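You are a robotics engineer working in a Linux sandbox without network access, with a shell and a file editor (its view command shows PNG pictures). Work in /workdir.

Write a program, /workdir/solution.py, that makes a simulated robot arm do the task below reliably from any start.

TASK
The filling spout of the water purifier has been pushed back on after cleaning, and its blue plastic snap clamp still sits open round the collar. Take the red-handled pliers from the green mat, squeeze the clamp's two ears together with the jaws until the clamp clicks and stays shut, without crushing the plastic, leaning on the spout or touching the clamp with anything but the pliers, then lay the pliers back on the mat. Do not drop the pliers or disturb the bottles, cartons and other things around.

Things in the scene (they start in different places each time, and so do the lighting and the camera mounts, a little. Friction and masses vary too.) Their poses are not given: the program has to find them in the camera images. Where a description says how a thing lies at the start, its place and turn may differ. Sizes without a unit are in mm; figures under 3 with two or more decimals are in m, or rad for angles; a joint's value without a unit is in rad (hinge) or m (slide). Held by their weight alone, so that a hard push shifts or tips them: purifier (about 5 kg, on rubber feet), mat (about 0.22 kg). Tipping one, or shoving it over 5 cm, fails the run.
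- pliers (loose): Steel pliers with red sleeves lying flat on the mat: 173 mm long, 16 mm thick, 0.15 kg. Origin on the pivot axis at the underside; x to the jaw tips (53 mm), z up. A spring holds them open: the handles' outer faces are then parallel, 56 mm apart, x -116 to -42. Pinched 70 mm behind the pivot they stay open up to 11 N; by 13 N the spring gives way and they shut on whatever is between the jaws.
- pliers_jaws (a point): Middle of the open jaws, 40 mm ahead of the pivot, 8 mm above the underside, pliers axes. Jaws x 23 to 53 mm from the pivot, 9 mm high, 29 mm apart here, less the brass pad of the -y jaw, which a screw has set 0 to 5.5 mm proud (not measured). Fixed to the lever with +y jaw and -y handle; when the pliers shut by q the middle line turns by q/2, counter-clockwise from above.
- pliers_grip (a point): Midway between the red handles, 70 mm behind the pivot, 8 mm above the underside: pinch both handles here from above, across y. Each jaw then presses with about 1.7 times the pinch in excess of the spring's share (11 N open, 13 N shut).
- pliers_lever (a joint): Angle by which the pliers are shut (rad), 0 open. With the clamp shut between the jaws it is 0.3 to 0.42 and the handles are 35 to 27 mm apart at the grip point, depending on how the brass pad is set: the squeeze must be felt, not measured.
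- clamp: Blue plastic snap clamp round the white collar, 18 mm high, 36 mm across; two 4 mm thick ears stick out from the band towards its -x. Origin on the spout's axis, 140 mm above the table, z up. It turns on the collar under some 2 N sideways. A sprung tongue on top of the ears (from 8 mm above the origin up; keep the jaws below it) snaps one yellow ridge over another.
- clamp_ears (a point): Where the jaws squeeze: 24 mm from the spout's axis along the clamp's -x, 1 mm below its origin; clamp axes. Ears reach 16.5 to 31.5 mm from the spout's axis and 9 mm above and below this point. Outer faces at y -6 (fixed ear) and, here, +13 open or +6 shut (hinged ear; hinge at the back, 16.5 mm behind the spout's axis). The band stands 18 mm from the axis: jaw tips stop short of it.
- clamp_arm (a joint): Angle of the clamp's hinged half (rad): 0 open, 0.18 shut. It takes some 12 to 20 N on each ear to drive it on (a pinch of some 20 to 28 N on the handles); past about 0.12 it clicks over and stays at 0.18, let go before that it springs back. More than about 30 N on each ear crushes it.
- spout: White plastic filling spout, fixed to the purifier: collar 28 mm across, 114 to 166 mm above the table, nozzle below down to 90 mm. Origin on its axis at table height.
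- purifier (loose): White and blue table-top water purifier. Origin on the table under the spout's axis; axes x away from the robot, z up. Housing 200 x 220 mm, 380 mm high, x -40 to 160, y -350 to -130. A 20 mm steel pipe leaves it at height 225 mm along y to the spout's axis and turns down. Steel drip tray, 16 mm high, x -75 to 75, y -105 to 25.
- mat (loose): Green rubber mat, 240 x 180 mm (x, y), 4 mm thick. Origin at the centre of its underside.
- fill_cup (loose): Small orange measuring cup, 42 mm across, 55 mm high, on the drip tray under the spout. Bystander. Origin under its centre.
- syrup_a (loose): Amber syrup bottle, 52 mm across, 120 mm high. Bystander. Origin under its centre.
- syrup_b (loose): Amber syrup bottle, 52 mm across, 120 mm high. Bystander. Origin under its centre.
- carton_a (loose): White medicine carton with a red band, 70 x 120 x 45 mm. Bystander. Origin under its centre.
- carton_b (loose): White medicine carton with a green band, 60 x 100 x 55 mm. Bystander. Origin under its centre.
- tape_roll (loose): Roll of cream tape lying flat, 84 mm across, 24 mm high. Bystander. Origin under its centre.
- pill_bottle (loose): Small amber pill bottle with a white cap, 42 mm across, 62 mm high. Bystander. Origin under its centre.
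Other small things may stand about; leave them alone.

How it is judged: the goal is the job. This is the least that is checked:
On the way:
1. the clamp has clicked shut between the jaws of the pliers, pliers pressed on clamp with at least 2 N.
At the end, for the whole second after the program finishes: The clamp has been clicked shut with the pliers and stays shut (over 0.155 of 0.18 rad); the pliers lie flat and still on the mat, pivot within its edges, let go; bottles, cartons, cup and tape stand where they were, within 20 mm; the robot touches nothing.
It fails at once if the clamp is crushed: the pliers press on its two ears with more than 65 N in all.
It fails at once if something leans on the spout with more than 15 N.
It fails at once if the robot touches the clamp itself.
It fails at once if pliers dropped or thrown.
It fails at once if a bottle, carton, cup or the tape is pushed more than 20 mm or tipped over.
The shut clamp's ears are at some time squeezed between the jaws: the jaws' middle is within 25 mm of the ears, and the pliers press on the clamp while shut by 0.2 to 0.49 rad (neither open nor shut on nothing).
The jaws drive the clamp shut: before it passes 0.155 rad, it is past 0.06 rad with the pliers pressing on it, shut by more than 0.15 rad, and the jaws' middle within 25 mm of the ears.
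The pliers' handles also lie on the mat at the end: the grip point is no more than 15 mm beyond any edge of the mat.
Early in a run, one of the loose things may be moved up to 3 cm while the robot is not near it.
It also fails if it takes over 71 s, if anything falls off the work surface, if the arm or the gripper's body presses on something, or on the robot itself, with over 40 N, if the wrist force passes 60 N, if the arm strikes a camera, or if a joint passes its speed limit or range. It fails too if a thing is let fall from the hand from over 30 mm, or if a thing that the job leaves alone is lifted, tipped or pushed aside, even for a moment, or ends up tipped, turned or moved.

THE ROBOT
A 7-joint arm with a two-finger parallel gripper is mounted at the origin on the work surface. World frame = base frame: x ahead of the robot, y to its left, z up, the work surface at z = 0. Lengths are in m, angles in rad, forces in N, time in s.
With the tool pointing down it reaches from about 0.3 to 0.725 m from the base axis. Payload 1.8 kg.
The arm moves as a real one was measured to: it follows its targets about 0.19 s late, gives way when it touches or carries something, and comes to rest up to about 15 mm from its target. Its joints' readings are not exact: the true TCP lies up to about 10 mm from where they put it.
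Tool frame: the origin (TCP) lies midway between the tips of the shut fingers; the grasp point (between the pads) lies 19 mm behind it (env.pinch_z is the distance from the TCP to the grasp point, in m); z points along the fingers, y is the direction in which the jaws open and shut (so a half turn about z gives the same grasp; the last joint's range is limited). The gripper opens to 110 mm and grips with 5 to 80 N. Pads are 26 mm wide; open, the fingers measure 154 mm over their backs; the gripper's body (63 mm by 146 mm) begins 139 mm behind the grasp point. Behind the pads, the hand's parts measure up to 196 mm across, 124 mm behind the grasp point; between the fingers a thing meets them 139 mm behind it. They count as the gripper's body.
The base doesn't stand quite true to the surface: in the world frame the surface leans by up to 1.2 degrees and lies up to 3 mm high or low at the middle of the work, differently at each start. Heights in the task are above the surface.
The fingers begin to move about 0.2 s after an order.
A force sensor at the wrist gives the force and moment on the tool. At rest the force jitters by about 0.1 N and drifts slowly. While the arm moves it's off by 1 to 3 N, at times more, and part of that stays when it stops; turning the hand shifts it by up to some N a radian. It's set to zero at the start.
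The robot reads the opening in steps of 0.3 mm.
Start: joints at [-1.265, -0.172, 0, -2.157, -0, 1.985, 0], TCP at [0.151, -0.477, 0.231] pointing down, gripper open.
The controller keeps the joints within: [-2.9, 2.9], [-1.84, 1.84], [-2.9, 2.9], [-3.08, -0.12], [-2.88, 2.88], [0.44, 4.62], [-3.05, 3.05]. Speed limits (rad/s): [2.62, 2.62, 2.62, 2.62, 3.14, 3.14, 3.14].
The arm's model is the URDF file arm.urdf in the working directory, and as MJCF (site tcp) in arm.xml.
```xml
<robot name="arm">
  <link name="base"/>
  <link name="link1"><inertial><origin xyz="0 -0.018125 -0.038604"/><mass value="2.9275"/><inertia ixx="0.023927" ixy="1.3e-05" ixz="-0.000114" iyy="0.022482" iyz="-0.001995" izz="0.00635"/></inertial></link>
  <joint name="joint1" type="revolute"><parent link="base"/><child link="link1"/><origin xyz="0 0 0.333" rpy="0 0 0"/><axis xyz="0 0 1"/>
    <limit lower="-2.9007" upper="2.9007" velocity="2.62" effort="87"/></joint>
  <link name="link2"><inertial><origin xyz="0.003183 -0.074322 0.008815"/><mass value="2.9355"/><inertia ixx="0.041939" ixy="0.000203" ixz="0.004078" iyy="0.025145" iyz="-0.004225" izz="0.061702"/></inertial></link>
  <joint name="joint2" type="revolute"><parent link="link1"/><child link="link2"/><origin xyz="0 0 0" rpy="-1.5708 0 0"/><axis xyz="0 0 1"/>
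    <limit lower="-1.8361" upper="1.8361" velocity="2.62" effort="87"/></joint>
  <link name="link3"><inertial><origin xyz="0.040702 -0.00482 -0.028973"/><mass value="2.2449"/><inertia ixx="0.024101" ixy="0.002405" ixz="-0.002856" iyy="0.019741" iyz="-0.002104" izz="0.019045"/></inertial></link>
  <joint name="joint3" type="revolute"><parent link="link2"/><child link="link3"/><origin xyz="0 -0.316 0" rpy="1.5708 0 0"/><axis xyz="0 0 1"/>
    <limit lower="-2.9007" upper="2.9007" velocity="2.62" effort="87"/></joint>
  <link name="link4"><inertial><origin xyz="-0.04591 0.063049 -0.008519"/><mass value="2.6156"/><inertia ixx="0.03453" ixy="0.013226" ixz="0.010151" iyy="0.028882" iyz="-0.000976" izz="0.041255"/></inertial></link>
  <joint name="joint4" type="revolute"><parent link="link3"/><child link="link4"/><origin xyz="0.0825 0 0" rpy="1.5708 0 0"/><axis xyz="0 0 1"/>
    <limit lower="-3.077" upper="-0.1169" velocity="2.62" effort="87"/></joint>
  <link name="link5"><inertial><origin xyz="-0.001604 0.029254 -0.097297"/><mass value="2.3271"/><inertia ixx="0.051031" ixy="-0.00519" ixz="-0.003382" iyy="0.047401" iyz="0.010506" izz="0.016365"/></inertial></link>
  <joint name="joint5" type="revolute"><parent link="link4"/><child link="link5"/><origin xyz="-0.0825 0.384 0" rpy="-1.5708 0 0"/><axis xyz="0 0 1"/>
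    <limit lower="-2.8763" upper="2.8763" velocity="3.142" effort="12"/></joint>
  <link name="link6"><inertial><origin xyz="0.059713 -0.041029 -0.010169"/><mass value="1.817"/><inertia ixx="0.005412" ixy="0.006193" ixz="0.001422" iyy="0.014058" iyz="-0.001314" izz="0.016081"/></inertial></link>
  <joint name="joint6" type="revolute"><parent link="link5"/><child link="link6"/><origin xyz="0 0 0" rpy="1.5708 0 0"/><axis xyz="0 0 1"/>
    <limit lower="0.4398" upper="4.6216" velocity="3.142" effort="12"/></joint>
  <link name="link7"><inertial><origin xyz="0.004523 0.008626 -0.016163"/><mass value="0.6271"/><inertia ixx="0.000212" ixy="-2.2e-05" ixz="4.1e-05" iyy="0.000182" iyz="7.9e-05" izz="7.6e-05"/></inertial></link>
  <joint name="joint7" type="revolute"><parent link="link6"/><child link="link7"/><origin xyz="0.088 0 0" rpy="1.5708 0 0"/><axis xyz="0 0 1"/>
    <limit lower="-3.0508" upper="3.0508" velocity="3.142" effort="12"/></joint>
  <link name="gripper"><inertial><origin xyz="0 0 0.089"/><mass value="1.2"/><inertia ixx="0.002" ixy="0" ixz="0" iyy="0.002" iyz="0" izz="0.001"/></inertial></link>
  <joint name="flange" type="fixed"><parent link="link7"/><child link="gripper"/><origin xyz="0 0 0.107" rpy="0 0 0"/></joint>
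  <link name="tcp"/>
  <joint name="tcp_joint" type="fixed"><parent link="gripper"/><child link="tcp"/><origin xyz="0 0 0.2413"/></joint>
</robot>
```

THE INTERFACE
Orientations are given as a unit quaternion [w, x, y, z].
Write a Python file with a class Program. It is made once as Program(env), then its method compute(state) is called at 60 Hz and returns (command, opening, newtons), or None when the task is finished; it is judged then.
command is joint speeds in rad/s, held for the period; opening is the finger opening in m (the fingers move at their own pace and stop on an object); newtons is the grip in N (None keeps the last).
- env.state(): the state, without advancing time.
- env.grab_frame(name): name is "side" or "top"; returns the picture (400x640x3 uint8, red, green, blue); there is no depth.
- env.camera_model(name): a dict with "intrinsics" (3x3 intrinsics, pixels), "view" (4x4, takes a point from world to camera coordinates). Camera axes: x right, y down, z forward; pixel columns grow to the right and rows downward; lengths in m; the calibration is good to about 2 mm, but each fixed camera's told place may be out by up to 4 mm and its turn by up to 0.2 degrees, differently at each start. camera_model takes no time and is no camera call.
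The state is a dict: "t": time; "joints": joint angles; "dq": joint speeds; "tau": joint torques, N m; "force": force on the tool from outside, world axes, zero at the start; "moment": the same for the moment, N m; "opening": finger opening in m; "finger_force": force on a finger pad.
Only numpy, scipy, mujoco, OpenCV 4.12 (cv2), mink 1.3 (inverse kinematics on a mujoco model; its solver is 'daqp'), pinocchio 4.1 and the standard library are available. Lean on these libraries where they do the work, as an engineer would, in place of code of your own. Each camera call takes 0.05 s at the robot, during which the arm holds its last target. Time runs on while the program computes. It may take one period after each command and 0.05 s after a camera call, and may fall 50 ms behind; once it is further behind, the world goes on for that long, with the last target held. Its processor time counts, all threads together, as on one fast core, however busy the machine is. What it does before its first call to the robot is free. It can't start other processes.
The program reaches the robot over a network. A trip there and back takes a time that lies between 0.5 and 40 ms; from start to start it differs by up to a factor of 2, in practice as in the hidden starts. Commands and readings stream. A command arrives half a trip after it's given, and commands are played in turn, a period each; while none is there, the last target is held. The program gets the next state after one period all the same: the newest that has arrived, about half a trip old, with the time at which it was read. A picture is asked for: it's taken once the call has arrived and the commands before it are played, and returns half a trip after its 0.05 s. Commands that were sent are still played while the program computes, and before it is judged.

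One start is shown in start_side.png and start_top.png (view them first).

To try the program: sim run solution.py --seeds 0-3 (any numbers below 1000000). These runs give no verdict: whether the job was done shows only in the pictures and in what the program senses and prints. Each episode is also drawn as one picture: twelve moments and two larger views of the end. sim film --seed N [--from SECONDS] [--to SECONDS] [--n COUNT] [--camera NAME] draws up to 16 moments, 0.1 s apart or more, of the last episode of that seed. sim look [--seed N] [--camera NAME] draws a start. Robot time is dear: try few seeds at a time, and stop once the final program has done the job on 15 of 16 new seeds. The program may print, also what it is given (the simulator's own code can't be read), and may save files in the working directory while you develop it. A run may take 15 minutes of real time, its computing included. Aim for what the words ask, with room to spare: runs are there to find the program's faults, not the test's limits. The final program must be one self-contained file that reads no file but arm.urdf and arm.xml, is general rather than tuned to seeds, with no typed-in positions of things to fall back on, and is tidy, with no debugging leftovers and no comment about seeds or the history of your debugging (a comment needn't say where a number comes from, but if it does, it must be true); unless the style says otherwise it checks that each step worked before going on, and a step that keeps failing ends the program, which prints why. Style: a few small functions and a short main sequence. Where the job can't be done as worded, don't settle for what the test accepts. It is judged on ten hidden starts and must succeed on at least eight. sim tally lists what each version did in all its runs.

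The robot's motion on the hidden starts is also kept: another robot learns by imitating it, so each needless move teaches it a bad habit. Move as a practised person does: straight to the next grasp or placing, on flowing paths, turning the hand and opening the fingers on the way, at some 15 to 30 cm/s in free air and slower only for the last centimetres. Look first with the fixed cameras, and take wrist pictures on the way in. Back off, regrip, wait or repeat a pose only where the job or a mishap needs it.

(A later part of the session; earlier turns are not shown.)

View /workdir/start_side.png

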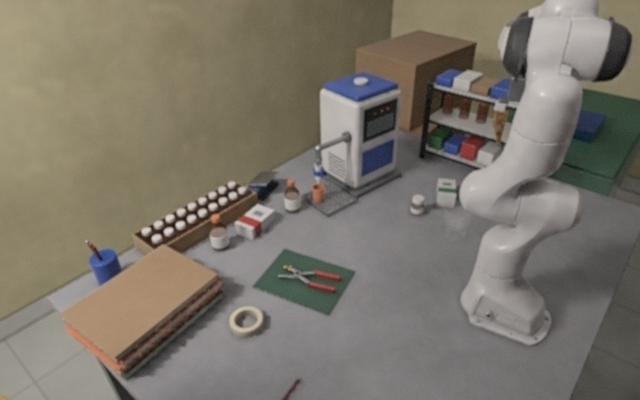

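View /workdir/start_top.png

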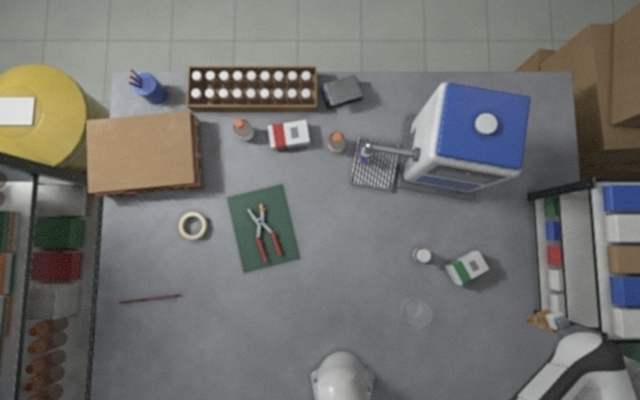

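```bash
cd /workdir; cat > exp1.py <<'E'
import mujoco, mink, pickle
from scipy.interpolate import BPoly
DT=1/60
TILT=0.2
def rough_pliers(view):
    grid = plane(0.016, 0.002)
    R, G, B = cv2.split(view.sample(grid))
    green = np.uint8((G > 1.15 * R) & (G > 1.06 * B))
    outline = max(cv2.findContours(green, cv2.RETR_EXTERNAL, cv2.CHAIN_APPROX_SIMPLE)[0], key=cv2.contourArea)
    inside = cv2.fillConvexPoly(np.zeros_like(green), cv2.convexHull(outline), 1)
    red=grid[(cv2.dilate(inside,np.ones((15,15)))>0)&(R>1.2*G)&(G<1.2*B)]
    c=red.mean(0); a=grid[(cv2.erode(inside,np.ones((7,7)))>0)&(green==0)&(R<1.1*G)].mean(0)-c
    yaws=np.arctan2(a[1],a[0])+np.linspace(-.8,.8,161)
    yaw=min(yaws,key=lambda y:np.abs((red-c)@[-np.sin(y),np.cos(y),0]).std())
    return pose(c[0],c[1],MAT_Z,yaw)@pose(0.081)
HOLD=pose(-0.070,0,0.008,pitch=-TILT,roll=np.pi)@pose(0,0,0.004)
class Program:
    def __init__(s,env):
        s.model=mujoco.MjModel.from_xml_path('arm.xml'); s.conf=mink.Configuration(s.model); s.meas=mink.Configuration(s.model)
        s.task=mink.FrameTask('tcp','site',1.0,0.5); s.post=mink.PostureTask(s.model,[0,0,0.02,0,0,0,0],gain=0.05); s.post.set_target(np.zeros(7))
        s.env=env; s.gen=None; s.log=[]; s.pics={}; s.open=0.11; s.force=10; s.trim=np.zeros(7); s.ki=0; s.ph=''
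    def fk(s):
        s.meas.update(s.st['joints']); return s.meas.get_transform_frame_to_world('tcp','site').as_matrix()
    def compute(s,st):
        s.st=st
        if s.gen is None:
            s.conf.update(st['joints']); s.cmd=st['joints'].copy(); s.T=s.fk(); s.hist=[s.cmd.copy()]*13; s.gen=s.main()
        try: next(s.gen)
        except StopIteration:
            tag='%06d'%(int(abs(np.array(s.env.camera_model('top')['view']).sum())*1e9)%1000000); print('tag',tag)
            pickle.dump((s.log,s.pics),open(f'data/r_{tag}.pkl','wb')); return None
        s.task.set_target(mink.SE3.from_matrix(s.T))
        s.conf.integrate_inplace(mink.solve_ik(s.conf,[s.task,s.post],DT,'daqp',1e-6),DT)
        s.hist=s.hist[1:]+[s.conf.q]
        s.trim+=s.ki*DT*(s.hist[0]-st['joints'])
        v=np.clip((s.conf.q+s.trim-s.cmd)/DT,-1.8,1.8); s.cmd+=v*DT
        s.log.append(dict(st,ref=s.T.copy(),fk=s.fk(),cmd=s.cmd.copy(),qref=s.conf.q,N=s.force,ph=s.ph))
        return v,s.open,s.force
    def look(s,name):
        out=[]
        for n in CAMERAS:
            m=s.env.camera_model(n); im=s.env.grab_frame(n); out.append((im,m['intrinsics'],m['view']))
        s.pics[name]=(out,s.fk(),s.st['t'])
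        return [View(*o) for o in out]
    def wait(s,t):
        for _ in range(int(t/DT)): yield
    def move(s,goal,via=(),dur=1,stop=None):
        curve=BPoly(np.array([s.T[:3,3],*via,goal[:3,3]])[:,None],[0,1]); R0=s.T[:3,:3].copy()
        w=Rotation.from_matrix(goal[:3,:3]@R0.T).as_rotvec()
        for u in np.linspace(0,1,int(dur/DT)):
            u=u*u*(3-2*u); T=np.eye(4); T[:3,3]=curve(u); T[:3,:3]=Rotation.from_rotvec(w*u).as_matrix()@R0; s.T=T
            yield
    def touch(s,N):
        f0=s.st['force'][2]
        for i in range(240):
            s.T=pose(z=-0.02*DT)@s.T; yield
            if s.st['force'][2]-f0>N: break
    def main(s):
        vs=s.look('start'); P=rough_pliers(vs[0]); p,_=rough_clamp(vs)
        f=clamp_res(vs[0],pose(*p)); x=descend(lambda x:f(pose(x[0],x[1],CLAMP_Z,x[2])),[p[0],p[1],0],[MM,MM,.05],15); Cl=pose(x[0],x[1],CLAMP_Z,x[2])
        G=P@HOLD; s.open=0.095; s.ph='go'
        yield from s.move(pose(z=.05)@G,[G[:3,3]+(0,0,.25)],3.5)
        s.ph='rest'; yield from s.wait(.7)
        s.look('hover'); s.ki=3; s.ph='trim'; yield from s.wait(1)
        s.ph='touch'; yield from s.touch(5); s.ki=0
        s.T[2,3]=s.fk()[2,3]+.002; print('touch z',s.fk()[2,3])
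        s.ph='close'; s.open=0; s.force=9; yield from s.wait(1.5); s.look('grasp'); G=s.T.copy()
        S=Cl@pose(-.125,0,-.010)@HOLD; s.ph='carry'
        yield from s.move(S,[G[:3,3]+(0,0,.14),apply(Cl,[-.25,0,0])],2.5)
        s.ph='rest2';yield from s.wait(.5); s.ki=3; s.ph='trim2'; yield from s.wait(1); s.look('stand')
        s.ph='squeeze'
        for n in np.linspace(9,25,120): s.force=n; yield
        yield from s.wait(.5); s.look('shut'); s.ph='relax'; s.force=9; yield from s.wait(1.5); s.look('reopen')
        s.ph='back'; s.ki=0
        yield from s.move(pose(z=.025)@G,[apply(Cl,[-.25,0,0]),G[:3,3]+(0,0,.14)],2.5); s.ki=3; yield from s.wait(.4)
        s.ph='lay'; yield from s.touch(4); s.ki=0; s.T[2,3]=s.fk()[2,3]; s.open=.09; yield from s.wait(.8)
        s.ph='up'; yield from s.move(pose(z=.08)@s.T,dur=.8)
E
cat > run.sh <<'E'
#!/bin/bash
# usage: run.sh program seeds prefix
sim run $1 --seeds $2 | tee /tmp/out.txt
python - <<P
import re,os
for s,t in re.findall(r'seed (\d+):(?:(?!\nseed ).)*?tag (\d+)',open('/tmp/out.txt').read(),re.S): os.rename(f'data/r_{t}.pkl',f'data/$3{s}.pkl')
P
E
chmod +x run.sh; cat vis.py exp1.py > dev.py; ./run.sh dev.py 0-1 a; ls pics
cat > lg.py <<'E'
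import pickle,sys,numpy as np
np.set_printoptions(suppress=True,linewidth=200,precision=1,floatmode='fixed')
log,_=pickle.load(open(f'data/{sys.argv[1]}.pkl','rb')); k=int(sys.argv[2]); a,b=(map(float,sys.argv[3:5]) if len(sys.argv)>3 else (0,99))
from scipy.spatial.transform import Rotation as R
for l in log[::k]:
    if a<=l['t']<=b: print('%.2f %-7s'%(l['t'],l['ph']),l['fk'][:3,3]*1e3,'e',(l['fk']-l['ref'])[:3,3]*1e3,'r',R.from_matrix(l['fk'][:3,:3]@l['ref'][:3,:3].T).as_rotvec()*57.3,'F',l['force'],'M',l['moment']*100,'o %.1f N %.1f ff %.1f'%(l['opening']*1e3,l['N'],l['finger_force']))
E
python lg.py a0 8
```

```text
seed 0: ran (25.53 s)
  peaks (forces smoothed over 0.04 s; joint_speed as a share of its limit): {'wrist_N': 6.92, 'joint_speed': 0.41}
  printed:
    touch z 0.012952316321694635
    tag 486171
seed 1: ran (25.53 s, 0.05 s of it while the program computed)
  peaks (forces smoothed over 0.04 s; joint_speed as a share of its limit): {'wrist_N': 6.11, 'joint_speed': 0.43}
  printed:
    touch z 0.01049661297490298
    tag 751173
seed 0 drawn, picture: /workdir/pics/film_10_0.png
seed 1 drawn, picture: /workdir/pics/film_10_1.png
2 run
film_10_0.png
film_10_1.png
look_1.png
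0.00 go      [ 150.6 -477.0  231.0] e [0.0 0.0 0.0] r [0.0 0.0 0.0] F [0.0 0.0 0.0] M [-0.4 -0.2 -0.6] o 110.4 N 10.0 ff 0.0
0.25 go      [ 150.6 -477.0  230.9] e [-2.6 -5.0 -0.2] r [ 0.0  0.0 -0.3] F [-0.1 -0.2 -0.0] M [-1.6 -0.4  0.3] o 110.4 N 10.0 ff 0.0
0.38 go      [ 151.3 -476.8  230.9] e [ -9.5 -19.2  -0.9] r [ 0.1  0.2 -1.1] F [-0.7 -0.3  0.3] M [-3.3  7.6  0.6] o 101.3 N 10.0 ff 0.0
0.52 go      [ 156.1 -472.8  229.4] e [-16.6 -37.9  -3.3] r [ 0.5  0.4 -1.8] F [-0.5 -1.0 -0.3] M [-12.9   6.7  -0.1] o 95.4 N 10.0 ff 0.0
0.65 go      [ 166.4 -459.7  227.6] e [-21.8 -54.5  -5.9] r [ 0.9  0.8 -2.1] F [-0.9 -0.4 -0.1] M [-15.1   5.9  -0.8] o 95.1 N 10.0 ff 0.0
0.78 go      [ 181.9 -437.1  227.8] e [-24.8 -67.3  -6.3] r [ 1.1  1.2 -2.6] F [-1.4 -0.8 -0.1] M [-13.4   4.6  -0.5] o 94.9 N 10.0 ff 0.0
0.92 go      [ 201.5 -406.6  229.8] e [-26.0 -76.4  -4.4] r [ 1.1  1.5 -3.1] F [-0.5 -1.1 -0.9] M [-9.9  3.8 -0.2] o 94.9 N 10.0 ff 0.0
1.05 go      [ 223.3 -369.5  231.8] e [-26.5 -81.8  -1.7] r [ 0.9  1.8 -3.6] F [-0.3 -0.5  0.3] M [-6.6  0.3 -0.0] o 94.9 N 10.0 ff 0.0
1.18 go      [ 246.0 -327.0  232.7] e [-26.9 -83.5   1.0] r [ 0.7  2.1 -4.0] F [ 0.1 -0.8  0.1] M [-1.4  2.3 -0.1] o 94.9 N 10.0 ff 0.0
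1.32 go      [ 269.3 -281.6  232.4] e [-26.8 -82.5   3.7] r [ 0.5  2.2 -4.4] F [-1.1 -0.3 -0.4] M [0.6 1.0 1.2] o 94.9 N 10.0 ff 0.0
1.45 go      [ 291.8 -233.8  230.5] e [-27.2 -78.3   6.1] r [ 0.4  2.3 -4.8] F [-0.2 -0.9  0.1] M [5.1 1.9 0.6] o 94.9 N 10.0 ff 0.0
1.58 go      [ 311.7 -184.7  227.3] e [-29.2 -71.0   8.9] r [ 0.6  2.5 -5.1] F [-0.2  1.0  0.4] M [11.5  5.7 -0.6] o 94.9 N 10.0 ff 0.0
1.72 go      [ 331.7 -137.9  223.0] e [-29.7 -63.4  12.0] r [ 0.7  2.4 -5.4] F [0.3 1.4 0.1] M [ 9.5  8.0 -0.7] o 94.9 N 10.0 ff 0.0
1.85 go      [351.5 -94.1 217.1] e [-28.7 -55.4  15.2] r [ 1.0  1.9 -5.6] F [ 0.6  0.4 -0.4] M [10.4  7.0  0.5] o 94.9 N 10.0 ff 0.0
1.98 go      [368.5 -53.5 210.4] e [-28.4 -46.7  19.1] r [ 1.3  1.4 -5.8] F [-0.3  0.1  0.2] M [15.1 16.7  0.9] o 94.9 N 10.0 ff 0.0
2.12 go      [384.0 -19.0 202.0] e [-27.5 -40.0  22.6] r [ 1.4  1.1 -5.8] F [-0.9  0.3  0.8] M [12.5 21.9  0.7] o 94.9 N 10.0 ff 0.0
2.25 go      [398.1  10.5 190.7] e [-25.7 -34.1  24.3] r [ 1.4  0.9 -5.8] F [-0.0  0.4  0.7] M [11.8 22.2  0.4] o 94.9 N 10.0 ff 0.0
2.38 go      [409.9  35.4 176.7] e [-23.9 -28.5  24.2] r [ 1.4  1.0 -5.7] F [-0.6 -0.1 -0.5] M [11.2 26.1  0.0] o 94.9 N 10.0 ff 0.0
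2.52 go      [419.8  56.0 161.7] e [-22.0 -23.1  23.7] r [ 1.3  1.0 -5.8] F [-0.7  0.0 -0.2] M [11.2 26.9  0.9] o 94.9 N 10.0 ff 0.0
2.65 go      [428.2  72.8 146.9] e [-19.7 -17.7  23.3] r [ 1.2  1.1 -6.2] F [-0.0  0.2 -0.2] M [12.6 31.9  1.1] o 94.9 N 10.0 ff 0.0
2.78 go      [435.3  86.2 132.5] e [-16.8 -12.6  23.2] r [ 1.2  1.1 -6.2] F [ 0.4  0.4 -1.2] M [11.7 35.5  2.2] o 94.9 N 10.0 ff 0.0
2.92 go      [441.5  95.9 118.7] e [-13.5  -8.4  22.7] r [ 1.1  1.1 -5.9] F [ 0.1  0.3 -0.3] M [10.2 36.7  1.2] o 94.9 N 10.0 ff 0.0
3.05 go      [447.0 102.4 105.5] e [-9.7 -5.1 21.7] r [ 0.9  1.1 -5.4] F [-0.4 -0.4  0.2] M [ 9.7 37.4  1.0] o 94.9 N 10.0 ff 0.0
3.18 go      [451.6 106.8  93.2] e [-6.1 -2.5 19.7] r [ 0.8  1.1 -4.8] F [-0.4 -0.2 -0.5] M [ 9.4 38.0  1.6] o 94.9 N 10.0 ff 0.0
3.32 go      [454.3 109.2  81.5] e [-3.7 -0.8 16.0] r [ 0.7  1.1 -4.1] F [-0.0 -0.8 -0.4] M [ 7.4 39.4  1.8] o 94.9 N 10.0 ff 0.0
3.45 go      [455.3 110.3  71.3] e [-2.8  0.2 11.1] r [ 0.5  1.1 -3.3] F [-0.7 -0.1 -0.0] M [ 6.4 41.4 -0.2] o 94.9 N 10.0 ff 0.0
3.58 go      [455.5 110.9  63.6] e [-2.6  0.7  5.5] r [ 0.4  1.1 -2.4] F [-0.5 -0.4 -0.4] M [ 6.4 44.7  1.6] o 94.9 N 10.0 ff 0.0
3.72 rest    [455.6 111.2  59.0] e [-2.5  1.1  1.0] r [ 0.3  1.1 -1.7] F [-0.7 -0.1 -0.6] M [ 4.4 44.6  0.1] o 94.9 N 10.0 ff 0.0
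3.85 rest    [455.7 111.3  57.5] e [-2.4  1.1 -0.5] r [ 0.3  1.1 -1.4] F [-0.6 -0.2 -0.2] M [ 5.4 43.6  0.3] o 94.9 N 10.0 ff 0.0
3.98 rest    [456.0 111.4  57.6] e [-2.1  1.2 -0.5] r [ 0.3  1.0 -1.3] F [-0.5 -0.2  0.0] M [ 4.7 42.1  0.9] o 94.9 N 10.0 ff 0.0
4.12 rest    [456.1 111.4  57.6] e [-2.1  1.3 -0.4] r [ 0.3  1.0 -1.3] F [-0.6 -0.3 -0.1] M [ 5.1 44.8 -0.3] o 94.9 N 10.0 ff 0.0
4.25 rest    [456.1 111.4  57.6] e [-2.1  1.3 -0.5] r [ 0.3  1.0 -1.3] F [-0.6 -0.1 -0.1] M [ 5.6 43.3  1.4] o 94.9 N 10.0 ff 0.0
4.51 trim    [456.0 111.4  57.6] e [-2.1  1.3 -0.4] r [ 0.3  1.0 -1.3] F [-0.6 -0.3 -0.2] M [ 4.8 44.1  1.4] o 94.9 N 10.0 ff 0.0
4.64 trim    [456.7 111.2  57.9] e [-1.4  1.1 -0.2] r [ 0.2  0.9 -1.1] F [-0.4 -0.2 -0.1] M [ 6.1 45.3  1.6] o 94.9 N 10.0 ff 0.0
4.78 trim    [458.3 110.5  58.2] e [0.2 0.4 0.2] r [ 0.1  0.5 -0.8] F [-0.7 -0.4 -0.1] M [ 5.0 44.2  0.9] o 94.9 N 10.0 ff 0.0
4.91 trim    [459.0 110.0  57.9] e [ 0.9 -0.2 -0.1] r [ 0.0  0.2 -0.4] F [-0.2 -0.3 -0.3] M [ 4.7 46.0  2.6] o 94.9 N 10.0 ff 0.0
5.04 trim    [458.9 109.8  57.3] e [ 0.8 -0.3 -0.8] r [-0.0  0.1 -0.1] F [-0.8 -0.6 -0.2] M [ 5.3 47.4  1.7] o 94.9 N 10.0 ff 0.0
5.17 trim    [458.6 110.1  56.8] e [ 0.5 -0.1 -1.3] r [-0.0  0.0  0.1] F [-0.8 -0.5 -0.2] M [ 5.8 47.5  0.5] o 94.9 N 10.0 ff 0.0
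5.31 trim    [458.3 110.4  56.6] e [ 0.2  0.2 -1.5] r [-0.0  0.0  0.2] F [-0.6 -0.3 -0.3] M [ 5.2 47.2  0.6] o 94.9 N 10.0 ff 0.0
5.44 touch   [458.3 110.5  56.6] e [ 0.2  0.4 -1.2] r [-0.0  0.0  0.2] F [-0.9 -0.1  0.1] M [ 5.6 48.1  1.4] o 94.9 N 10.0 ff 0.0
5.58 touch   [458.3 110.4  56.6] e [0.2 0.3 1.5] r [-0.0  0.0  0.2] F [-0.5 -0.2 -0.4] M [ 5.8 48.3  1.5] o 94.9 N 10.0 ff 0.0
5.71 touch   [458.3 110.5  56.5] e [0.2 0.3 4.1] r [-0.0 -0.0  0.2] F [-0.4 -0.3  0.1] M [ 4.8 46.3  2.0] o 94.9 N 10.0 ff 0.0
5.84 touch   [457.9 110.5  55.8] e [-0.2  0.3  6.1] r [ 0.0 -0.1  0.2] F [-0.2 -0.4 -0.1] M [ 4.5 48.6  2.7] o 94.9 N 10.0 ff 0.0
5.97 touch   [457.1 110.3  54.6] e [-1.0  0.2  7.6] r [ 0.0 -0.2  0.3] F [-0.5 -0.3  0.1] M [ 4.1 48.4  0.2] o 94.9 N 10.0 ff 0.0
6.11 touch   [456.6 110.3  52.3] e [-1.5  0.1  7.9] r [ 0.0 -0.2  0.4] F [-0.6 -0.2  0.2] M [ 5.3 47.0  3.0] o 94.9 N 10.0 ff 0.0
6.24 touch   [456.4 110.4  48.8] e [-1.7  0.2  7.1] r [ 0.0 -0.1  0.5] F [-0.9 -0.0 -0.1] M [ 6.2 49.7 -0.9] o 94.9 N 10.0 ff 0.0
6.38 touch   [456.4 110.6  44.5] e [-1.7  0.4  5.5] r [ 0.0 -0.1  0.7] F [-0.3 -0.1 -0.3] M [ 4.7 49.1 -0.8] o 94.9 N 10.0 ff 0.0
6.51 touch   [456.2 110.7  40.1] e [-1.9  0.5  3.7] r [0.0 0.0 0.8] F [-1.1 -0.5 -0.1] M [ 3.8 48.1  0.8] o 94.9 N 10.0 ff 0.0
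6.64 touch   [456.1 110.9  36.3] e [-2.0  0.7  2.6] r [0.0 0.1 0.7] F [-0.4 -0.4 -0.0] M [ 6.6 48.7  0.9] o 94.9 N 10.0 ff 0.0
6.78 touch   [456.1 111.2  33.3] e [-2.0  1.0  2.3] r [0.0 0.1 0.5] F [-0.7 -0.3 -0.1] M [ 7.4 47.5  0.4] o 94.9 N 10.0 ff 0.0
6.91 touch   [456.4 111.1  31.0] e [-1.8  0.9  2.6] r [0.0 0.1 0.3] F [-0.9  0.1 -0.0] M [ 6.6 46.4  1.4] o 94.9 N 10.0 ff 0.0
7.04 touch   [456.9 110.4  29.1] e [-1.2  0.2  3.3] r [0.0 0.0 0.1] F [-0.6 -0.1  0.1] M [ 6.1 47.6  0.3] o 94.9 N 10.0 ff 0.0
7.17 touch   [457.4 109.5  27.0] e [-0.7 -0.6  4.0] r [ 0.0 -0.0 -0.1] F [-0.8  0.1 -0.1] M [ 6.6 48.7  1.0] o 94.9 N 10.0 ff 0.0
7.31 touch   [457.8 109.0  24.8] e [-0.3 -1.2  4.4] r [ 0.0 -0.0 -0.1] F [-0.3 -0.2 -0.1] M [ 5.6 48.2  0.6] o 94.9 N 10.0 ff 0.0
7.44 touch   [457.9 108.9  22.2] e [-0.2 -1.3  4.5] r [ 0.0 -0.0 -0.1] F [-0.7 -0.1 -0.2] M [ 6.2 48.7  1.4] o 94.9 N 10.0 ff 0.0
7.58 touch   [457.8 109.0  19.4] e [-0.3 -1.2  4.3] r [ 0.0 -0.0 -0.1] F [-0.4  0.0 -0.2] M [ 5.9 45.5  0.3] o 94.9 N 10.0 ff 0.0
7.71 touch   [457.7 109.2  16.4] e [-0.4 -0.9  4.0] r [ 0.0 -0.0 -0.1] F [-0.6  0.0 -0.1] M [ 6.3 48.3  0.9] o 94.9 N 10.0 ff 0.0
7.84 touch   [457.7 109.5  13.7] e [-0.4 -0.6  3.9] r [ 0.0 -0.0 -0.0] F [-0.6 -0.5  1.5] M [ 2.7 47.3 -0.8] o 94.9 N 10.0 ff 0.9
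7.97 touch   [458.3 109.7  13.0] e [ 0.2 -0.5  5.9] r [ 0.0 -0.2  0.0] F [-2.5 -0.8  4.5] M [ 6.2 84.8  4.1] o 94.9 N 10.0 ff 2.3
8.11 close   [458.9 110.0  12.9] e [ 0.8 -0.1 -2.0] r [-0.0 -0.3  0.0] F [-2.4 -0.8  5.5] M [ 4.5 87.1  3.0] o 94.9 N 9.0 ff 2.8
8.24 close   [459.9 110.4  13.0] e [ 1.7  0.3 -2.0] r [ 0.0 -0.4  0.0] F [-2.4 -0.7  5.2] M [ 7.0 80.9  1.7] o 94.9 N 9.0 ff 2.5
8.38 close   [460.9 111.3  13.7] e [ 2.8  1.1 -1.2] r [ 0.1 -0.5  0.1] F [-0.5  0.3  1.2] M [31.4 41.7  5.4] o 78.0 N 9.0 ff 0.7
8.51 close   [461.1 111.7  13.9] e [ 3.0  1.6 -1.0] r [ 0.1 -0.6  0.2] F [-0.7  0.0  0.7] M [13.8 47.7  3.1] o 54.9 N 9.0 ff 9.5
8.64 close   [461.1 111.7  13.9] e [ 3.0  1.6 -1.0] r [ 0.1 -0.6  0.2] F [-0.8 -0.1  0.8] M [11.5 46.3  0.2] o 54.9 N 9.0 ff 9.5
8.78 close   [461.1 111.7  13.9] e [ 3.0  1.6 -1.0] r [ 0.1 -0.6  0.2] F [-0.3 -0.2  0.8] M [13.4 45.8  2.1] o 54.9 N 9.0 ff 9.5
8.91 close   [461.1 111.8  13.9] e [ 3.0  1.6 -1.0] r [ 0.1 -0.6  0.2] F [-0.7 -0.2  0.9] M [13.8 47.7  1.2] o 54.9 N 9.0 ff 9.5
9.04 close   [461.1 111.7  13.9] e [ 3.0  1.6 -1.0] r [ 0.1 -0.6  0.2] F [-0.6 -0.0  0.9] M [11.6 45.8  1.8] o 54.9 N 9.0 ff 9.5
9.18 close   [461.1 111.8  13.9] e [ 3.0  1.6 -1.0] r [ 0.1 -0.6  0.2] F [-0.7 -0.2  1.0] M [12.8 45.1  2.6] o 54.9 N 9.0 ff 9.5
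9.31 close   [461.1 111.7  13.9] e [ 3.0  1.6 -1.0] r [ 0.1 -0.6  0.2] F [-0.6 -0.3  0.9] M [12.3 45.8 -0.3] o 54.9 N 9.0 ff 9.5
9.44 close   [461.1 111.7  13.9] e [ 3.0  1.6 -1.0] r [ 0.1 -0.6  0.2] F [-0.7 -0.1  1.2] M [11.8 46.6  0.8] o 54.9 N 9.0 ff 9.5
9.57 close   [461.1 111.7  13.9] e [ 3.0  1.6 -1.0] r [ 0.1 -0.6  0.2] F [-0.6 -0.1  0.8] M [12.7 44.5  2.5] o 54.9 N 9.0 ff 9.5
9.82 carry   [461.1 111.8  13.9] e [ 3.0  1.6 -3.7] r [ 0.1 -0.6  0.3] F [-0.5 -0.2  0.7] M [12.4 45.2  0.5] o 54.9 N 9.0 ff 9.5
9.96 carry   [461.1 111.8  13.9] e [  3.1   1.6 -12.6] r [ 0.1 -0.6  0.9] F [-0.8 -0.2  0.7] M [10.9 54.8  0.8] o 54.9 N 9.0 ff 9.5
10.09 carry   [461.6 111.8  14.3] e [  3.9   1.8 -25.7] r [ 0.1 -0.6  1.7] F [-1.1  0.1 -0.8] M [16.4 67.2  2.8] o 54.9 N 9.0 ff 9.1
10.22 carry   [462.5 110.3  17.8] e [  5.5   0.6 -38.5] r [-0.1 -0.4  2.4] F [-1.2  0.2 -2.3] M [10.4 70.7  1.1] o 54.9 N 9.0 ff 9.0
10.36 carry   [464.2 107.6  28.3] e [  8.5  -1.5 -45.3] r [-0.5 -0.2  3.0] F [-0.5 -0.7 -2.5] M [12.7 66.5  0.6] o 54.9 N 9.0 ff 9.0
10.49 carry   [466.4 104.7  45.2] e [ 12.6  -3.3 -45.1] r [-0.9 -0.3  3.4] F [-0.2 -0.7 -2.0] M [16.0 62.1  2.1] o 54.9 N 9.0 ff 9.0
10.62 carry   [467.4 101.9  64.3] e [ 15.8  -4.7 -40.8] r [-1.3 -0.5  3.7] F [ 0.1 -0.6 -1.4] M [17.3 59.7  0.7] o 54.9 N 9.0 ff 9.0
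10.76 carry   [466.4  99.4  82.2] e [ 17.1  -5.1 -34.9] r [-1.5 -0.7  3.9] F [-0.9 -0.7 -0.7] M [21.3 62.0  1.4] o 54.9 N 9.0 ff 9.0
10.89 carry   [464.2  97.1  97.3] e [ 16.9  -4.9 -28.9] r [-1.6 -0.8  4.0] F [-0.1 -0.5 -1.2] M [24.7 62.9  1.3] o 54.9 N 9.0 ff 9.0
11.03 carry   [461.7  94.5 109.0] e [ 15.5  -4.3 -23.3] r [-1.7 -0.8  4.0] F [-0.5 -0.4 -0.9] M [25.2 63.0  2.2] o 54.9 N 9.0 ff 9.0
11.16 carry   [459.4  91.7 117.3] e [ 13.2  -3.5 -18.6] r [-1.6 -0.9  3.9] F [-1.1  0.2 -1.5] M [25.6 63.6  0.3] o 54.9 N 9.0 ff 9.0
11.29 carry   [457.6  89.6 122.6] e [ 10.1  -1.6 -14.8] r [-1.5 -0.8  3.8] F [-0.9 -0.3 -1.5] M [28.4 62.0 -0.9] o 54.9 N 9.0 ff 9.0
11.43 carry   [456.7  88.3 125.4] e [  6.4   1.2 -12.2] r [-1.3 -0.8  3.7] F [-0.4 -0.5 -1.9] M [28.7 61.9  0.6] o 54.9 N 9.0 ff 9.0
11.56 carry   [456.8  87.0 126.6] e [  2.5   4.2 -10.3] r [-1.0 -0.8  3.5] F [-0.8  0.1 -1.3] M [34.8 63.3  0.9] o 54.9 N 9.0 ff 9.0
11.69 carry   [458.2  83.8 128.1] e [-1.0  4.9 -8.0] r [-0.8 -0.9  3.1] F [-0.8 -0.3 -1.2] M [33.2 60.9  1.2] o 54.9 N 9.0 ff 9.0
11.82 carry   [460.8  79.5 129.6] e [-3.4  4.0 -5.6] r [-0.6 -1.1  2.6] F [-0.9 -0.2 -1.1] M [32.4 60.9  0.4] o 54.9 N 9.0 ff 9.0
11.96 carry   [464.5  75.7 129.9] e [-3.9  2.9 -4.6] r [-0.5 -1.1  2.1] F [-0.0 -0.2 -1.6] M [33.4 59.6  1.4] o 54.9 N 9.0 ff 9.0
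12.09 carry   [468.6  72.8 129.2] e [-2.6  1.6 -5.0] r [-0.3 -1.1  1.5] F [ 0.0  0.1 -1.5] M [34.3 57.3 -1.4] o 54.9 N 9.0 ff 9.0
12.22 rest2   [472.3  70.9 128.0] e [ 0.3  0.1 -6.1] r [-0.3 -1.0  0.8] F [-0.5  0.1 -1.4] M [33.9 55.8 -1.2] o 54.9 N 9.0 ff 9.0
12.36 rest2   [474.7  70.1 126.9] e [ 2.8 -0.8 -7.1] r [-0.3 -0.9  0.4] F [-0.1  0.0 -1.9] M [34.1 54.0  0.7] o 54.9 N 9.0 ff 9.0
12.49 rest2   [475.7  70.1 126.4] e [ 3.7 -0.7 -7.7] r [-0.2 -0.9  0.2] F [-0.3  0.2 -1.5] M [35.3 53.5  0.0] o 54.9 N 9.0 ff 9.0
12.62 rest2   [475.9  70.2 126.3] e [ 4.0 -0.7 -7.8] r [-0.2 -0.8  0.2] F [-0.3  0.1 -1.5] M [36.0 54.2 -1.0] o 54.9 N 9.0 ff 9.0
12.76 trim2   [476.0  70.2 126.3] e [ 4.0 -0.7 -7.8] r [-0.2 -0.8  0.2] F [-0.3  0.0 -1.4] M [36.0 53.7  2.4] o 54.9 N 9.0 ff 9.0
12.89 trim2   [475.8  70.0 126.5] e [ 3.9 -0.9 -7.6] r [-0.3 -0.8  0.2] F [-0.5 -0.0 -1.6] M [36.2 55.1  0.7] o 54.9 N 9.0 ff 9.0
13.03 trim2   [475.3  69.1 127.6] e [ 3.3 -1.7 -6.5] r [-0.4 -0.5  0.1] F [-0.3 -0.4 -1.7] M [36.3 53.9  1.8] o 54.9 N 9.0 ff 9.0
13.16 trim2   [475.4  68.2 129.6] e [ 3.4 -2.7 -4.5] r [-0.6 -0.3 -0.0] F [-0.3 -0.1 -1.5] M [36.5 51.6  0.3] o 54.9 N 9.0 ff 9.0
13.29 trim2   [475.8  67.5 131.5] e [ 3.8 -3.4 -2.6] r [-0.7 -0.1 -0.1] F [-0.4  0.0 -1.7] M [36.8 49.5 -0.9] o 54.9 N 9.0 ff 9.0
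13.43 trim2   [476.0  66.9 132.5] e [ 4.1 -4.0 -1.6] r [-0.8 -0.0 -0.2] F [-0.4  0.1 -1.4] M [36.9 48.3  0.2] o 54.9 N 9.0 ff 9.0
13.56 trim2   [475.8  66.6 133.0] e [ 3.9 -4.2 -1.1] r [-0.8  0.0 -0.3] F [-0.6 -0.1 -1.6] M [38.2 52.4  0.4] o 54.9 N 9.0 ff 9.0
13.69 trim2   [475.5  67.2 133.8] e [ 3.5 -3.6 -0.3] r [-0.7 -0.0 -0.2] F [-0.2  0.2 -1.5] M [36.2 49.8 -0.8] o 54.9 N 9.0 ff 9.0
13.94 squeeze [474.9  69.9 135.8] e [ 3.0 -1.0  1.7] r [-0.4 -0.1 -0.3] F [-0.7  0.1 -1.5] M [37.0 50.2  0.9] o 54.7 N 9.9 ff 9.8
14.07 squeeze [474.8  70.6 136.2] e [ 2.8 -0.3  2.1] r [-0.3 -0.1 -0.4] F [-0.3  0.1 -1.5] M [37.5 51.5  0.3] o 54.7 N 11.0 ff 10.9
14.21 squeeze [474.7  71.0 136.2] e [2.7 0.2 2.1] r [-0.2 -0.1 -0.5] F [-0.3 -0.0 -1.3] M [36.3 51.1  1.3] o 52.8 N 12.1 ff 11.9
14.34 squeeze [474.4  71.3 135.9] e [2.4 0.4 1.9] r [-0.1 -0.0 -0.5] F [-0.5 -0.0 -1.5] M [36.0 50.5  0.4] o 48.5 N 13.2 ff 13.0
14.47 squeeze [473.3  71.2 135.1] e [1.4 0.4 1.0] r [-0.1  0.1 -0.5] F [-0.3 -0.1 -1.5] M [32.2 49.8  0.9] o 43.7 N 14.2 ff 14.1
14.61 squeeze [471.9  71.0 134.2] e [-0.1  0.1  0.1] r [-0.1  0.2 -0.4] F [-0.4 -0.2 -1.6] M [35.4 50.4  0.5] o 37.5 N 15.3 ff 15.0
14.74 squeeze [470.7  70.7 133.6] e [-1.3 -0.2 -0.4] r [-0.1  0.3 -0.2] F [-0.4 -0.1 -1.9] M [35.6 50.8 -0.5] o 28.7 N 16.4 ff 15.9
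14.88 squeeze [470.1  70.5 133.7] e [-1.9 -0.4 -0.4] r [-0.1  0.3 -0.1] F [-0.3 -0.1 -1.7] M [34.0 49.2  1.0] o 21.4 N 17.5 ff 16.8
15.01 squeeze [469.9  70.4 134.0] e [-2.1 -0.4 -0.1] r [-0.1  0.3  0.0] F [-0.6 -0.0 -1.6] M [34.9 50.9  1.1] o 21.4 N 18.5 ff 17.8
15.14 squeeze [470.0  70.5 134.3] e [-2.0 -0.4  0.2] r [-0.1  0.3  0.0] F [-0.5  0.1 -1.7] M [35.0 49.6  1.4] o 21.4 N 19.6 ff 18.9
15.28 squeeze [470.1  70.5 134.4] e [-1.9 -0.4  0.4] r [-0.1  0.3  0.0] F [-0.2 -0.1 -1.5] M [34.6 49.3  0.5] o 21.2 N 20.7 ff 19.9
15.41 squeeze [470.0  70.5 134.4] e [-1.9 -0.4  0.4] r [-0.1  0.3  0.0] F [-0.3 -0.2 -1.4] M [33.5 51.1  2.0] o 21.2 N 21.8 ff 20.9
15.54 squeeze [470.1  70.5 134.5] e [-1.9 -0.4  0.4] r [-0.1  0.3  0.0] F [-0.4 -0.0 -1.4] M [35.8 50.3 -1.3] o 21.2 N 22.8 ff 22.0
15.68 squeeze [470.0  70.5 134.4] e [-1.9 -0.4  0.3] r [-0.1  0.3  0.0] F [-0.2 -0.2 -1.3] M [34.5 51.0 -0.8] o 20.9 N 23.9 ff 23.0
15.81 squeeze [470.0  70.4 134.4] e [-1.9 -0.4  0.4] r [-0.1  0.3  0.0] F [-0.5 -0.4 -1.5] M [35.3 51.2 -0.1] o 20.9 N 25.0 ff 24.0
15.94 squeeze [470.5  70.7 134.6] e [-1.5 -0.2  0.5] r [-0.1  0.2  0.0] F [-0.4  0.2 -1.6] M [34.3 50.2  0.7] o 20.9 N 25.0 ff 24.2
16.07 squeeze [471.1  70.9 134.9] e [-0.9  0.1  0.8] r [-0.0  0.1  0.1] F [-0.4 -0.0 -1.4] M [35.2 50.6  0.8] o 20.9 N 25.0 ff 24.2
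16.21 squeeze [471.6  71.1 135.1] e [-0.4  0.3  1.0] r [ 0.0 -0.0  0.1] F [-0.5 -0.1 -1.7] M [35.4 50.7  2.8] o 20.9 N 25.0 ff 24.2
16.47 relax   [471.8  71.2 135.1] e [-0.1  0.4  1.0] r [ 0.0 -0.1  0.1] F [-0.7 -0.2 -1.6] M [26.3 48.3  0.1] o 23.3 N 9.0 ff 8.1
16.60 relax   [471.8  71.2 135.0] e [-0.1  0.4  0.9] r [ 0.0 -0.1  0.1] F [-0.5 -0.1 -1.5] M [39.5 57.5  0.1] o 44.8 N 9.0 ff 8.9
16.73 relax   [471.7  71.2 134.8] e [-0.3  0.4  0.8] r [ 0.0 -0.1  0.1] F [-0.4  0.3 -1.5] M [36.0 51.0  2.1] o 54.9 N 9.0 ff 9.0
16.87 relax   [471.6  71.2 134.7] e [-0.4  0.3  0.6] r [ 0.0 -0.1  0.1] F [-0.4  0.1 -1.6] M [33.3 50.0  1.3] o 54.9 N 9.0 ff 9.0
17.00 relax   [471.5  71.2 134.7] e [-0.4  0.3  0.6] r [ 0.0 -0.0  0.1] F [-0.4 -0.0 -1.5] M [33.0 50.9  1.7] o 54.9 N 9.0 ff 9.0
17.13 relax   [471.5  71.2 134.6] e [-0.5  0.3  0.6] r [ 0.0 -0.0  0.1] F [-0.4  0.0 -1.5] M [33.6 51.3  0.0] o 54.9 N 9.0 ff 9.0
17.27 relax   [471.5  71.2 134.6] e [-0.5  0.3  0.6] r [ 0.0 -0.0  0.1] F [-0.4  0.1 -1.7] M [33.5 50.8  0.9] o 54.9 N 9.0 ff 9.0
17.40 relax   [471.5  71.2 134.6] e [-0.5  0.3  0.6] r [ 0.0 -0.0  0.1] F [-0.7 -0.0 -1.4] M [33.9 51.2  1.2] o 54.9 N 9.0 ff 9.0
17.53 relax   [471.5  71.2 134.6] e [-0.5  0.3  0.6] r [ 0.0 -0.0  0.1] F [-0.4  0.0 -1.8] M [34.1 51.2  0.5] o 54.9 N 9.0 ff 9.0
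17.67 relax   [471.5  71.2 134.6] e [-0.5  0.3  0.5] r [ 0.0 -0.0  0.1] F [-0.5 -0.1 -1.4] M [34.7 50.8  2.4] o 54.9 N 9.0 ff 9.0
17.80 relax   [471.5  71.2 134.6] e [-0.5  0.3  0.6] r [ 0.0 -0.0  0.1] F [-0.4  0.3 -1.6] M [33.9 51.0 -0.3] o 54.9 N 9.0 ff 9.0
17.93 relax   [471.5  71.2 134.6] e [-0.5  0.3  0.5] r [ 0.0 -0.0  0.1] F [-0.3  0.1 -1.4] M [32.9 52.0 -0.4] o 54.9 N 9.0 ff 9.0
18.19 back    [471.5  71.2 134.6] e [ 0.4 -0.2  0.4] r [ 0.0 -0.0 -0.1] F [-0.5 -0.0 -1.4] M [31.7 51.8  0.1] o 54.9 N 9.0 ff 9.0
18.32 back    [471.4  71.1 134.6] e [ 3.4 -2.0 -0.0] r [ 0.0 -0.0 -0.7] F [-0.3 -0.1 -1.4] M [33.8 51.4 -0.1] o 54.9 N 9.0 ff 9.0
18.46 back    [470.7  71.0 133.8] e [ 7.1 -4.9 -1.4] r [ 0.0  0.0 -1.6] F [-0.4 -0.0 -1.4] M [33.5 47.2  1.6] o 54.9 N 9.0 ff 9.0
18.59 back    [469.2  71.1 132.3] e [10.6 -8.3 -4.0] r [-0.1  0.2 -2.4] F [-0.4 -0.1 -1.2] M [28.8 45.9  0.7] o 54.9 N 9.0 ff 9.0
18.73 back    [466.2  73.2 130.9] e [ 12.4 -10.2  -6.3] r [-0.2  0.4 -3.0] F [-0.3 -0.0 -1.8] M [30.2 48.9  1.4] o 54.9 N 9.0 ff 9.0
18.86 back    [461.9  77.4 131.0] e [ 12.1 -10.2  -6.9] r [-0.2  0.5 -3.4] F [-0.2  0.5 -1.7] M [32.0 50.1  0.1] o 54.9 N 9.0 ff 9.0
18.99 back    [457.5  82.0 132.2] e [10.3 -9.8 -5.9] r [-0.2  0.4 -3.7] F [-0.5 -0.4 -1.8] M [30.9 52.7  0.6] o 54.9 N 9.0 ff 9.0
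19.12 back    [453.7  86.3 133.4] e [ 7.6 -9.4 -3.6] r [-0.2  0.4 -4.0] F [-0.8 -0.4 -1.2] M [30.4 53.6  0.9] o 54.9 N 9.0 ff 9.0
19.26 back    [451.2  90.2 133.8] e [ 4.9 -9.0 -0.5] r [-0.2  0.3 -4.1] F [-1.1  0.0 -1.5] M [27.1 56.6  1.4] o 54.9 N 9.0 ff 9.0
19.39 back    [450.2  93.8 132.7] e [ 2.6 -8.6  3.4] r [-0.1  0.2 -4.2] F [-0.5  0.1 -1.6] M [24.2 56.1  2.1] o 54.9 N 9.0 ff 9.0
19.52 back    [449.9  96.6 130.5] e [ 0.3 -8.2  8.6] r [-0.1  0.1 -4.2] F [-0.3 -0.4 -1.4] M [23.6 57.9  0.4] o 54.9 N 9.0 ff 9.0
19.66 back    [450.0  98.9 127.4] e [-1.9 -8.0 15.5] r [-0.0 -0.2 -4.1] F [-0.9  0.4 -1.1] M [19.6 60.3  0.2] o 54.9 N 9.0 ff 9.0
19.79 back    [450.8 101.3 121.6] e [-3.3 -6.9 21.8] r [ 0.0 -0.5 -3.9] F [-0.9  0.0 -1.2] M [15.9 62.0  0.8] o 54.9 N 9.0 ff 9.0
19.93 back    [452.1 104.2 112.0] e [-3.8 -4.9 25.9] r [ 0.1 -0.6 -3.6] F [-0.7 -0.3 -0.9] M [13.5 63.0  1.2] o 54.9 N 9.0 ff 9.0
20.06 back    [453.3 107.2  99.5] e [-3.8 -2.6 27.4] r [ 0.1 -0.6 -3.2] F [-0.3 -0.2 -1.8] M [13.0 63.3  1.1] o 54.9 N 9.0 ff 9.0
20.19 back    [454.4 109.3  85.6] e [-3.4 -0.7 26.6] r [ 0.2 -0.5 -2.8] F [-0.4 -0.1 -1.0] M [12.3 63.6  2.3] o 54.9 N 9.0 ff 9.0
20.32 back    [455.2 110.1  71.5] e [-2.8 -0.1 23.2] r [ 0.2 -0.5 -2.3] F [-0.2  0.0 -1.8] M [10.3 63.1  2.0] o 54.9 N 9.0 ff 9.0
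20.46 back    [455.8 110.1  58.8] e [-2.4 -0.0 17.2] r [ 0.3 -0.3 -1.8] F [-0.7 -0.0 -1.9] M [ 7.7 64.3  0.1] o 54.9 N 9.0 ff 9.0
20.59 back    [456.0 110.2  48.7] e [-2.1  0.0  8.8] r [ 0.3 -0.2 -1.3] F [ 0.0 -0.3 -2.1] M [ 6.8 64.9  2.9] o 54.9 N 9.0 ff 9.0
20.73 back    [456.1 110.3  42.6] e [-2.0  0.1  2.7] r [ 0.3 -0.1 -0.9] F [-0.8 -0.0 -2.3] M [ 6.0 62.4  1.1] o 54.9 N 9.0 ff 9.0
20.86 back    [456.0 110.4  40.1] e [-2.1  0.2  0.2] r [ 0.3  0.0 -0.6] F [-0.5 -0.4 -1.5] M [ 6.6 65.0  1.3] o 54.9 N 9.0 ff 9.0
20.99 lay     [456.1 110.4  39.6] e [-2.0  0.2  0.3] r [ 0.3 -0.0 -0.3] F [-0.6 -0.1 -1.6] M [ 7.1 64.3  0.9] o 54.9 N 9.0 ff 9.0
21.12 lay     [456.3 110.3  39.6] e [-1.8  0.2  2.9] r [ 0.2 -0.0 -0.1] F [-0.7 -0.2 -1.4] M [ 6.6 62.7  0.4] o 54.9 N 9.0 ff 9.0
21.26 lay     [456.6 110.4  38.9] e [-1.5  0.2  4.9] r [ 0.3 -0.1 -0.1] F [-0.4 -0.2 -1.3] M [ 6.9 61.7  0.7] o 54.9 N 9.0 ff 9.0
21.39 lay     [456.7 110.5  36.8] e [-1.4  0.4  5.5] r [ 0.3 -0.0 -0.1] F [-0.7 -0.0 -1.3] M [ 5.4 60.2 -0.8] o 54.9 N 9.0 ff 9.0
21.52 lay     [456.6 110.6  33.7] e [-1.5  0.5  5.1] r [ 0.4  0.0 -0.1] F [-0.7  0.2 -1.6] M [ 6.1 63.1  1.4] o 54.9 N 9.0 ff 9.0
21.66 lay     [456.4 110.7  30.2] e [-1.7  0.6  4.2] r [ 0.4  0.1 -0.1] F [-0.6  0.1 -1.7] M [ 6.0 62.3  0.8] o 54.9 N 9.0 ff 9.0
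21.79 lay     [456.4 110.5  26.8] e [-1.7  0.3  3.5] r [0.3 0.2 0.1] F [-0.6  0.3 -1.3] M [ 6.1 60.5  1.6] o 54.9 N 9.0 ff 9.0
21.93 lay     [457.0 109.9  24.1] e [-1.1 -0.3  3.5] r [0.2 0.1 0.5] F [-0.7  0.1 -0.7] M [ 5.8 57.8  0.4] o 54.9 N 9.0 ff 9.0
22.06 lay     [458.1 109.4  22.2] e [-0.0 -0.8  4.2] r [ 0.0 -0.0  0.9] F [-0.7 -0.1 -0.6] M [ 5.6 54.1  1.8] o 54.9 N 9.0 ff 9.0
22.19 lay     [459.1 109.2  20.4] e [ 1.0 -1.0  5.1] r [-0.0 -0.1  0.8] F [-0.6  0.1 -0.6] M [ 7.7 51.3  1.1] o 54.9 N 9.0 ff 9.0
22.32 lay     [459.7 109.6  18.6] e [ 1.6 -0.6  5.9] r [-0.1 -0.2  0.6] F [-1.0 -0.0  0.6] M [ 2.7 51.4  0.9] o 54.9 N 9.0 ff 9.0
22.46 lay     [459.9 110.1  16.7] e [ 1.8 -0.0  6.7] r [-0.0 -0.3  0.3] F [-1.2  0.1  1.1] M [ 2.7 50.5 -0.8] o 54.9 N 9.0 ff 9.0
22.59 lay     [459.7 110.5  14.2] e [1.6 0.3 7.0] r [ 0.0 -0.3  0.1] F [-1.4 -0.2  1.9] M [ 1.5 48.5 -0.5] o 54.9 N 9.0 ff 9.1
22.73 lay     [460.4 110.7  12.8] e [ 2.2  0.5 -0.8] r [ 0.1 -0.4 -0.0] F [-3.1 -0.7  6.2] M [-0.8 65.7  2.0] o 54.9 N 9.0 ff 11.9
22.86 lay     [461.8 111.0  13.8] e [3.7 0.9 0.2] r [ 0.1 -0.5 -0.0] F [-0.2 -0.3  1.1] M [-6.1 42.7 -0.2] o 57.9 N 9.0 ff 0.6
22.99 lay     [462.1 110.6  13.8] e [3.9 0.4 0.2] r [ 0.1 -0.5 -0.1] F [-0.7 -0.6  1.3] M [-9.5 43.8 -2.3] o 86.8 N 9.0 ff 0.7
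23.12 lay     [462.1 110.1  13.8] e [ 4.0 -0.0  0.2] r [ 0.1 -0.5 -0.2] F [-0.9 -1.0  1.8] M [-11.5  48.9  -2.9] o 89.8 N 9.0 ff 0.7
23.26 lay     [462.2 110.1  13.8] e [ 4.0 -0.1  0.2] r [ 0.1 -0.5 -0.2] F [-0.7 -0.9  1.4] M [-12.9  48.8  -3.2] o 90.0 N 9.0 ff 0.7
23.39 lay     [462.2 110.1  13.8] e [ 4.1 -0.1  0.2] r [ 0.1 -0.5 -0.2] F [-0.9 -0.8  1.2] M [-12.4  48.9  -3.5] o 90.0 N 9.0 ff 0.7
23.52 up      [462.2 110.1  13.8] e [ 4.1 -0.1 -3.3] r [ 0.1 -0.5 -0.2] F [-0.9 -0.9  1.6] M [-14.0  50.5  -1.3] o 90.0 N 9.0 ff 0.7
23.66 up      [462.4 110.1  13.9] e [  4.3  -0.0 -16.7] r [ 0.1 -0.6 -0.2] F [-1.3 -0.7  0.9] M [-4.0 60.7  0.6] o 90.0 N 9.0 ff 0.6
23.79 up      [464.5 110.7  15.9] e [  6.4   0.5 -33.8] r [ 0.1 -0.7 -0.1] F [-0.6  0.1 -0.6] M [10.1 51.7  0.6] o 90.0 N 9.0 ff 0.0
23.93 up      [467.5 109.4  24.6] e [  9.4  -0.8 -45.1] r [-0.3 -0.6 -0.3] F [-0.2 -0.5 -1.3] M [ 8.3 54.3  0.9] o 90.0 N 9.0 ff 0.0
24.06 up      [471.5 107.2  42.6] e [ 13.3  -3.0 -43.3] r [-0.8 -0.8 -0.8] F [-0.7  0.2 -1.1] M [11.3 50.1  1.3] o 90.0 N 9.0 ff 0.0
24.19 up      [474.6 105.3  64.3] e [ 16.5  -4.9 -29.2] r [-1.0 -1.1 -1.0] F [-0.5 -0.0  0.3] M [ 9.7 46.9  1.7] o 90.0 N 9.0 ff 0.0
```

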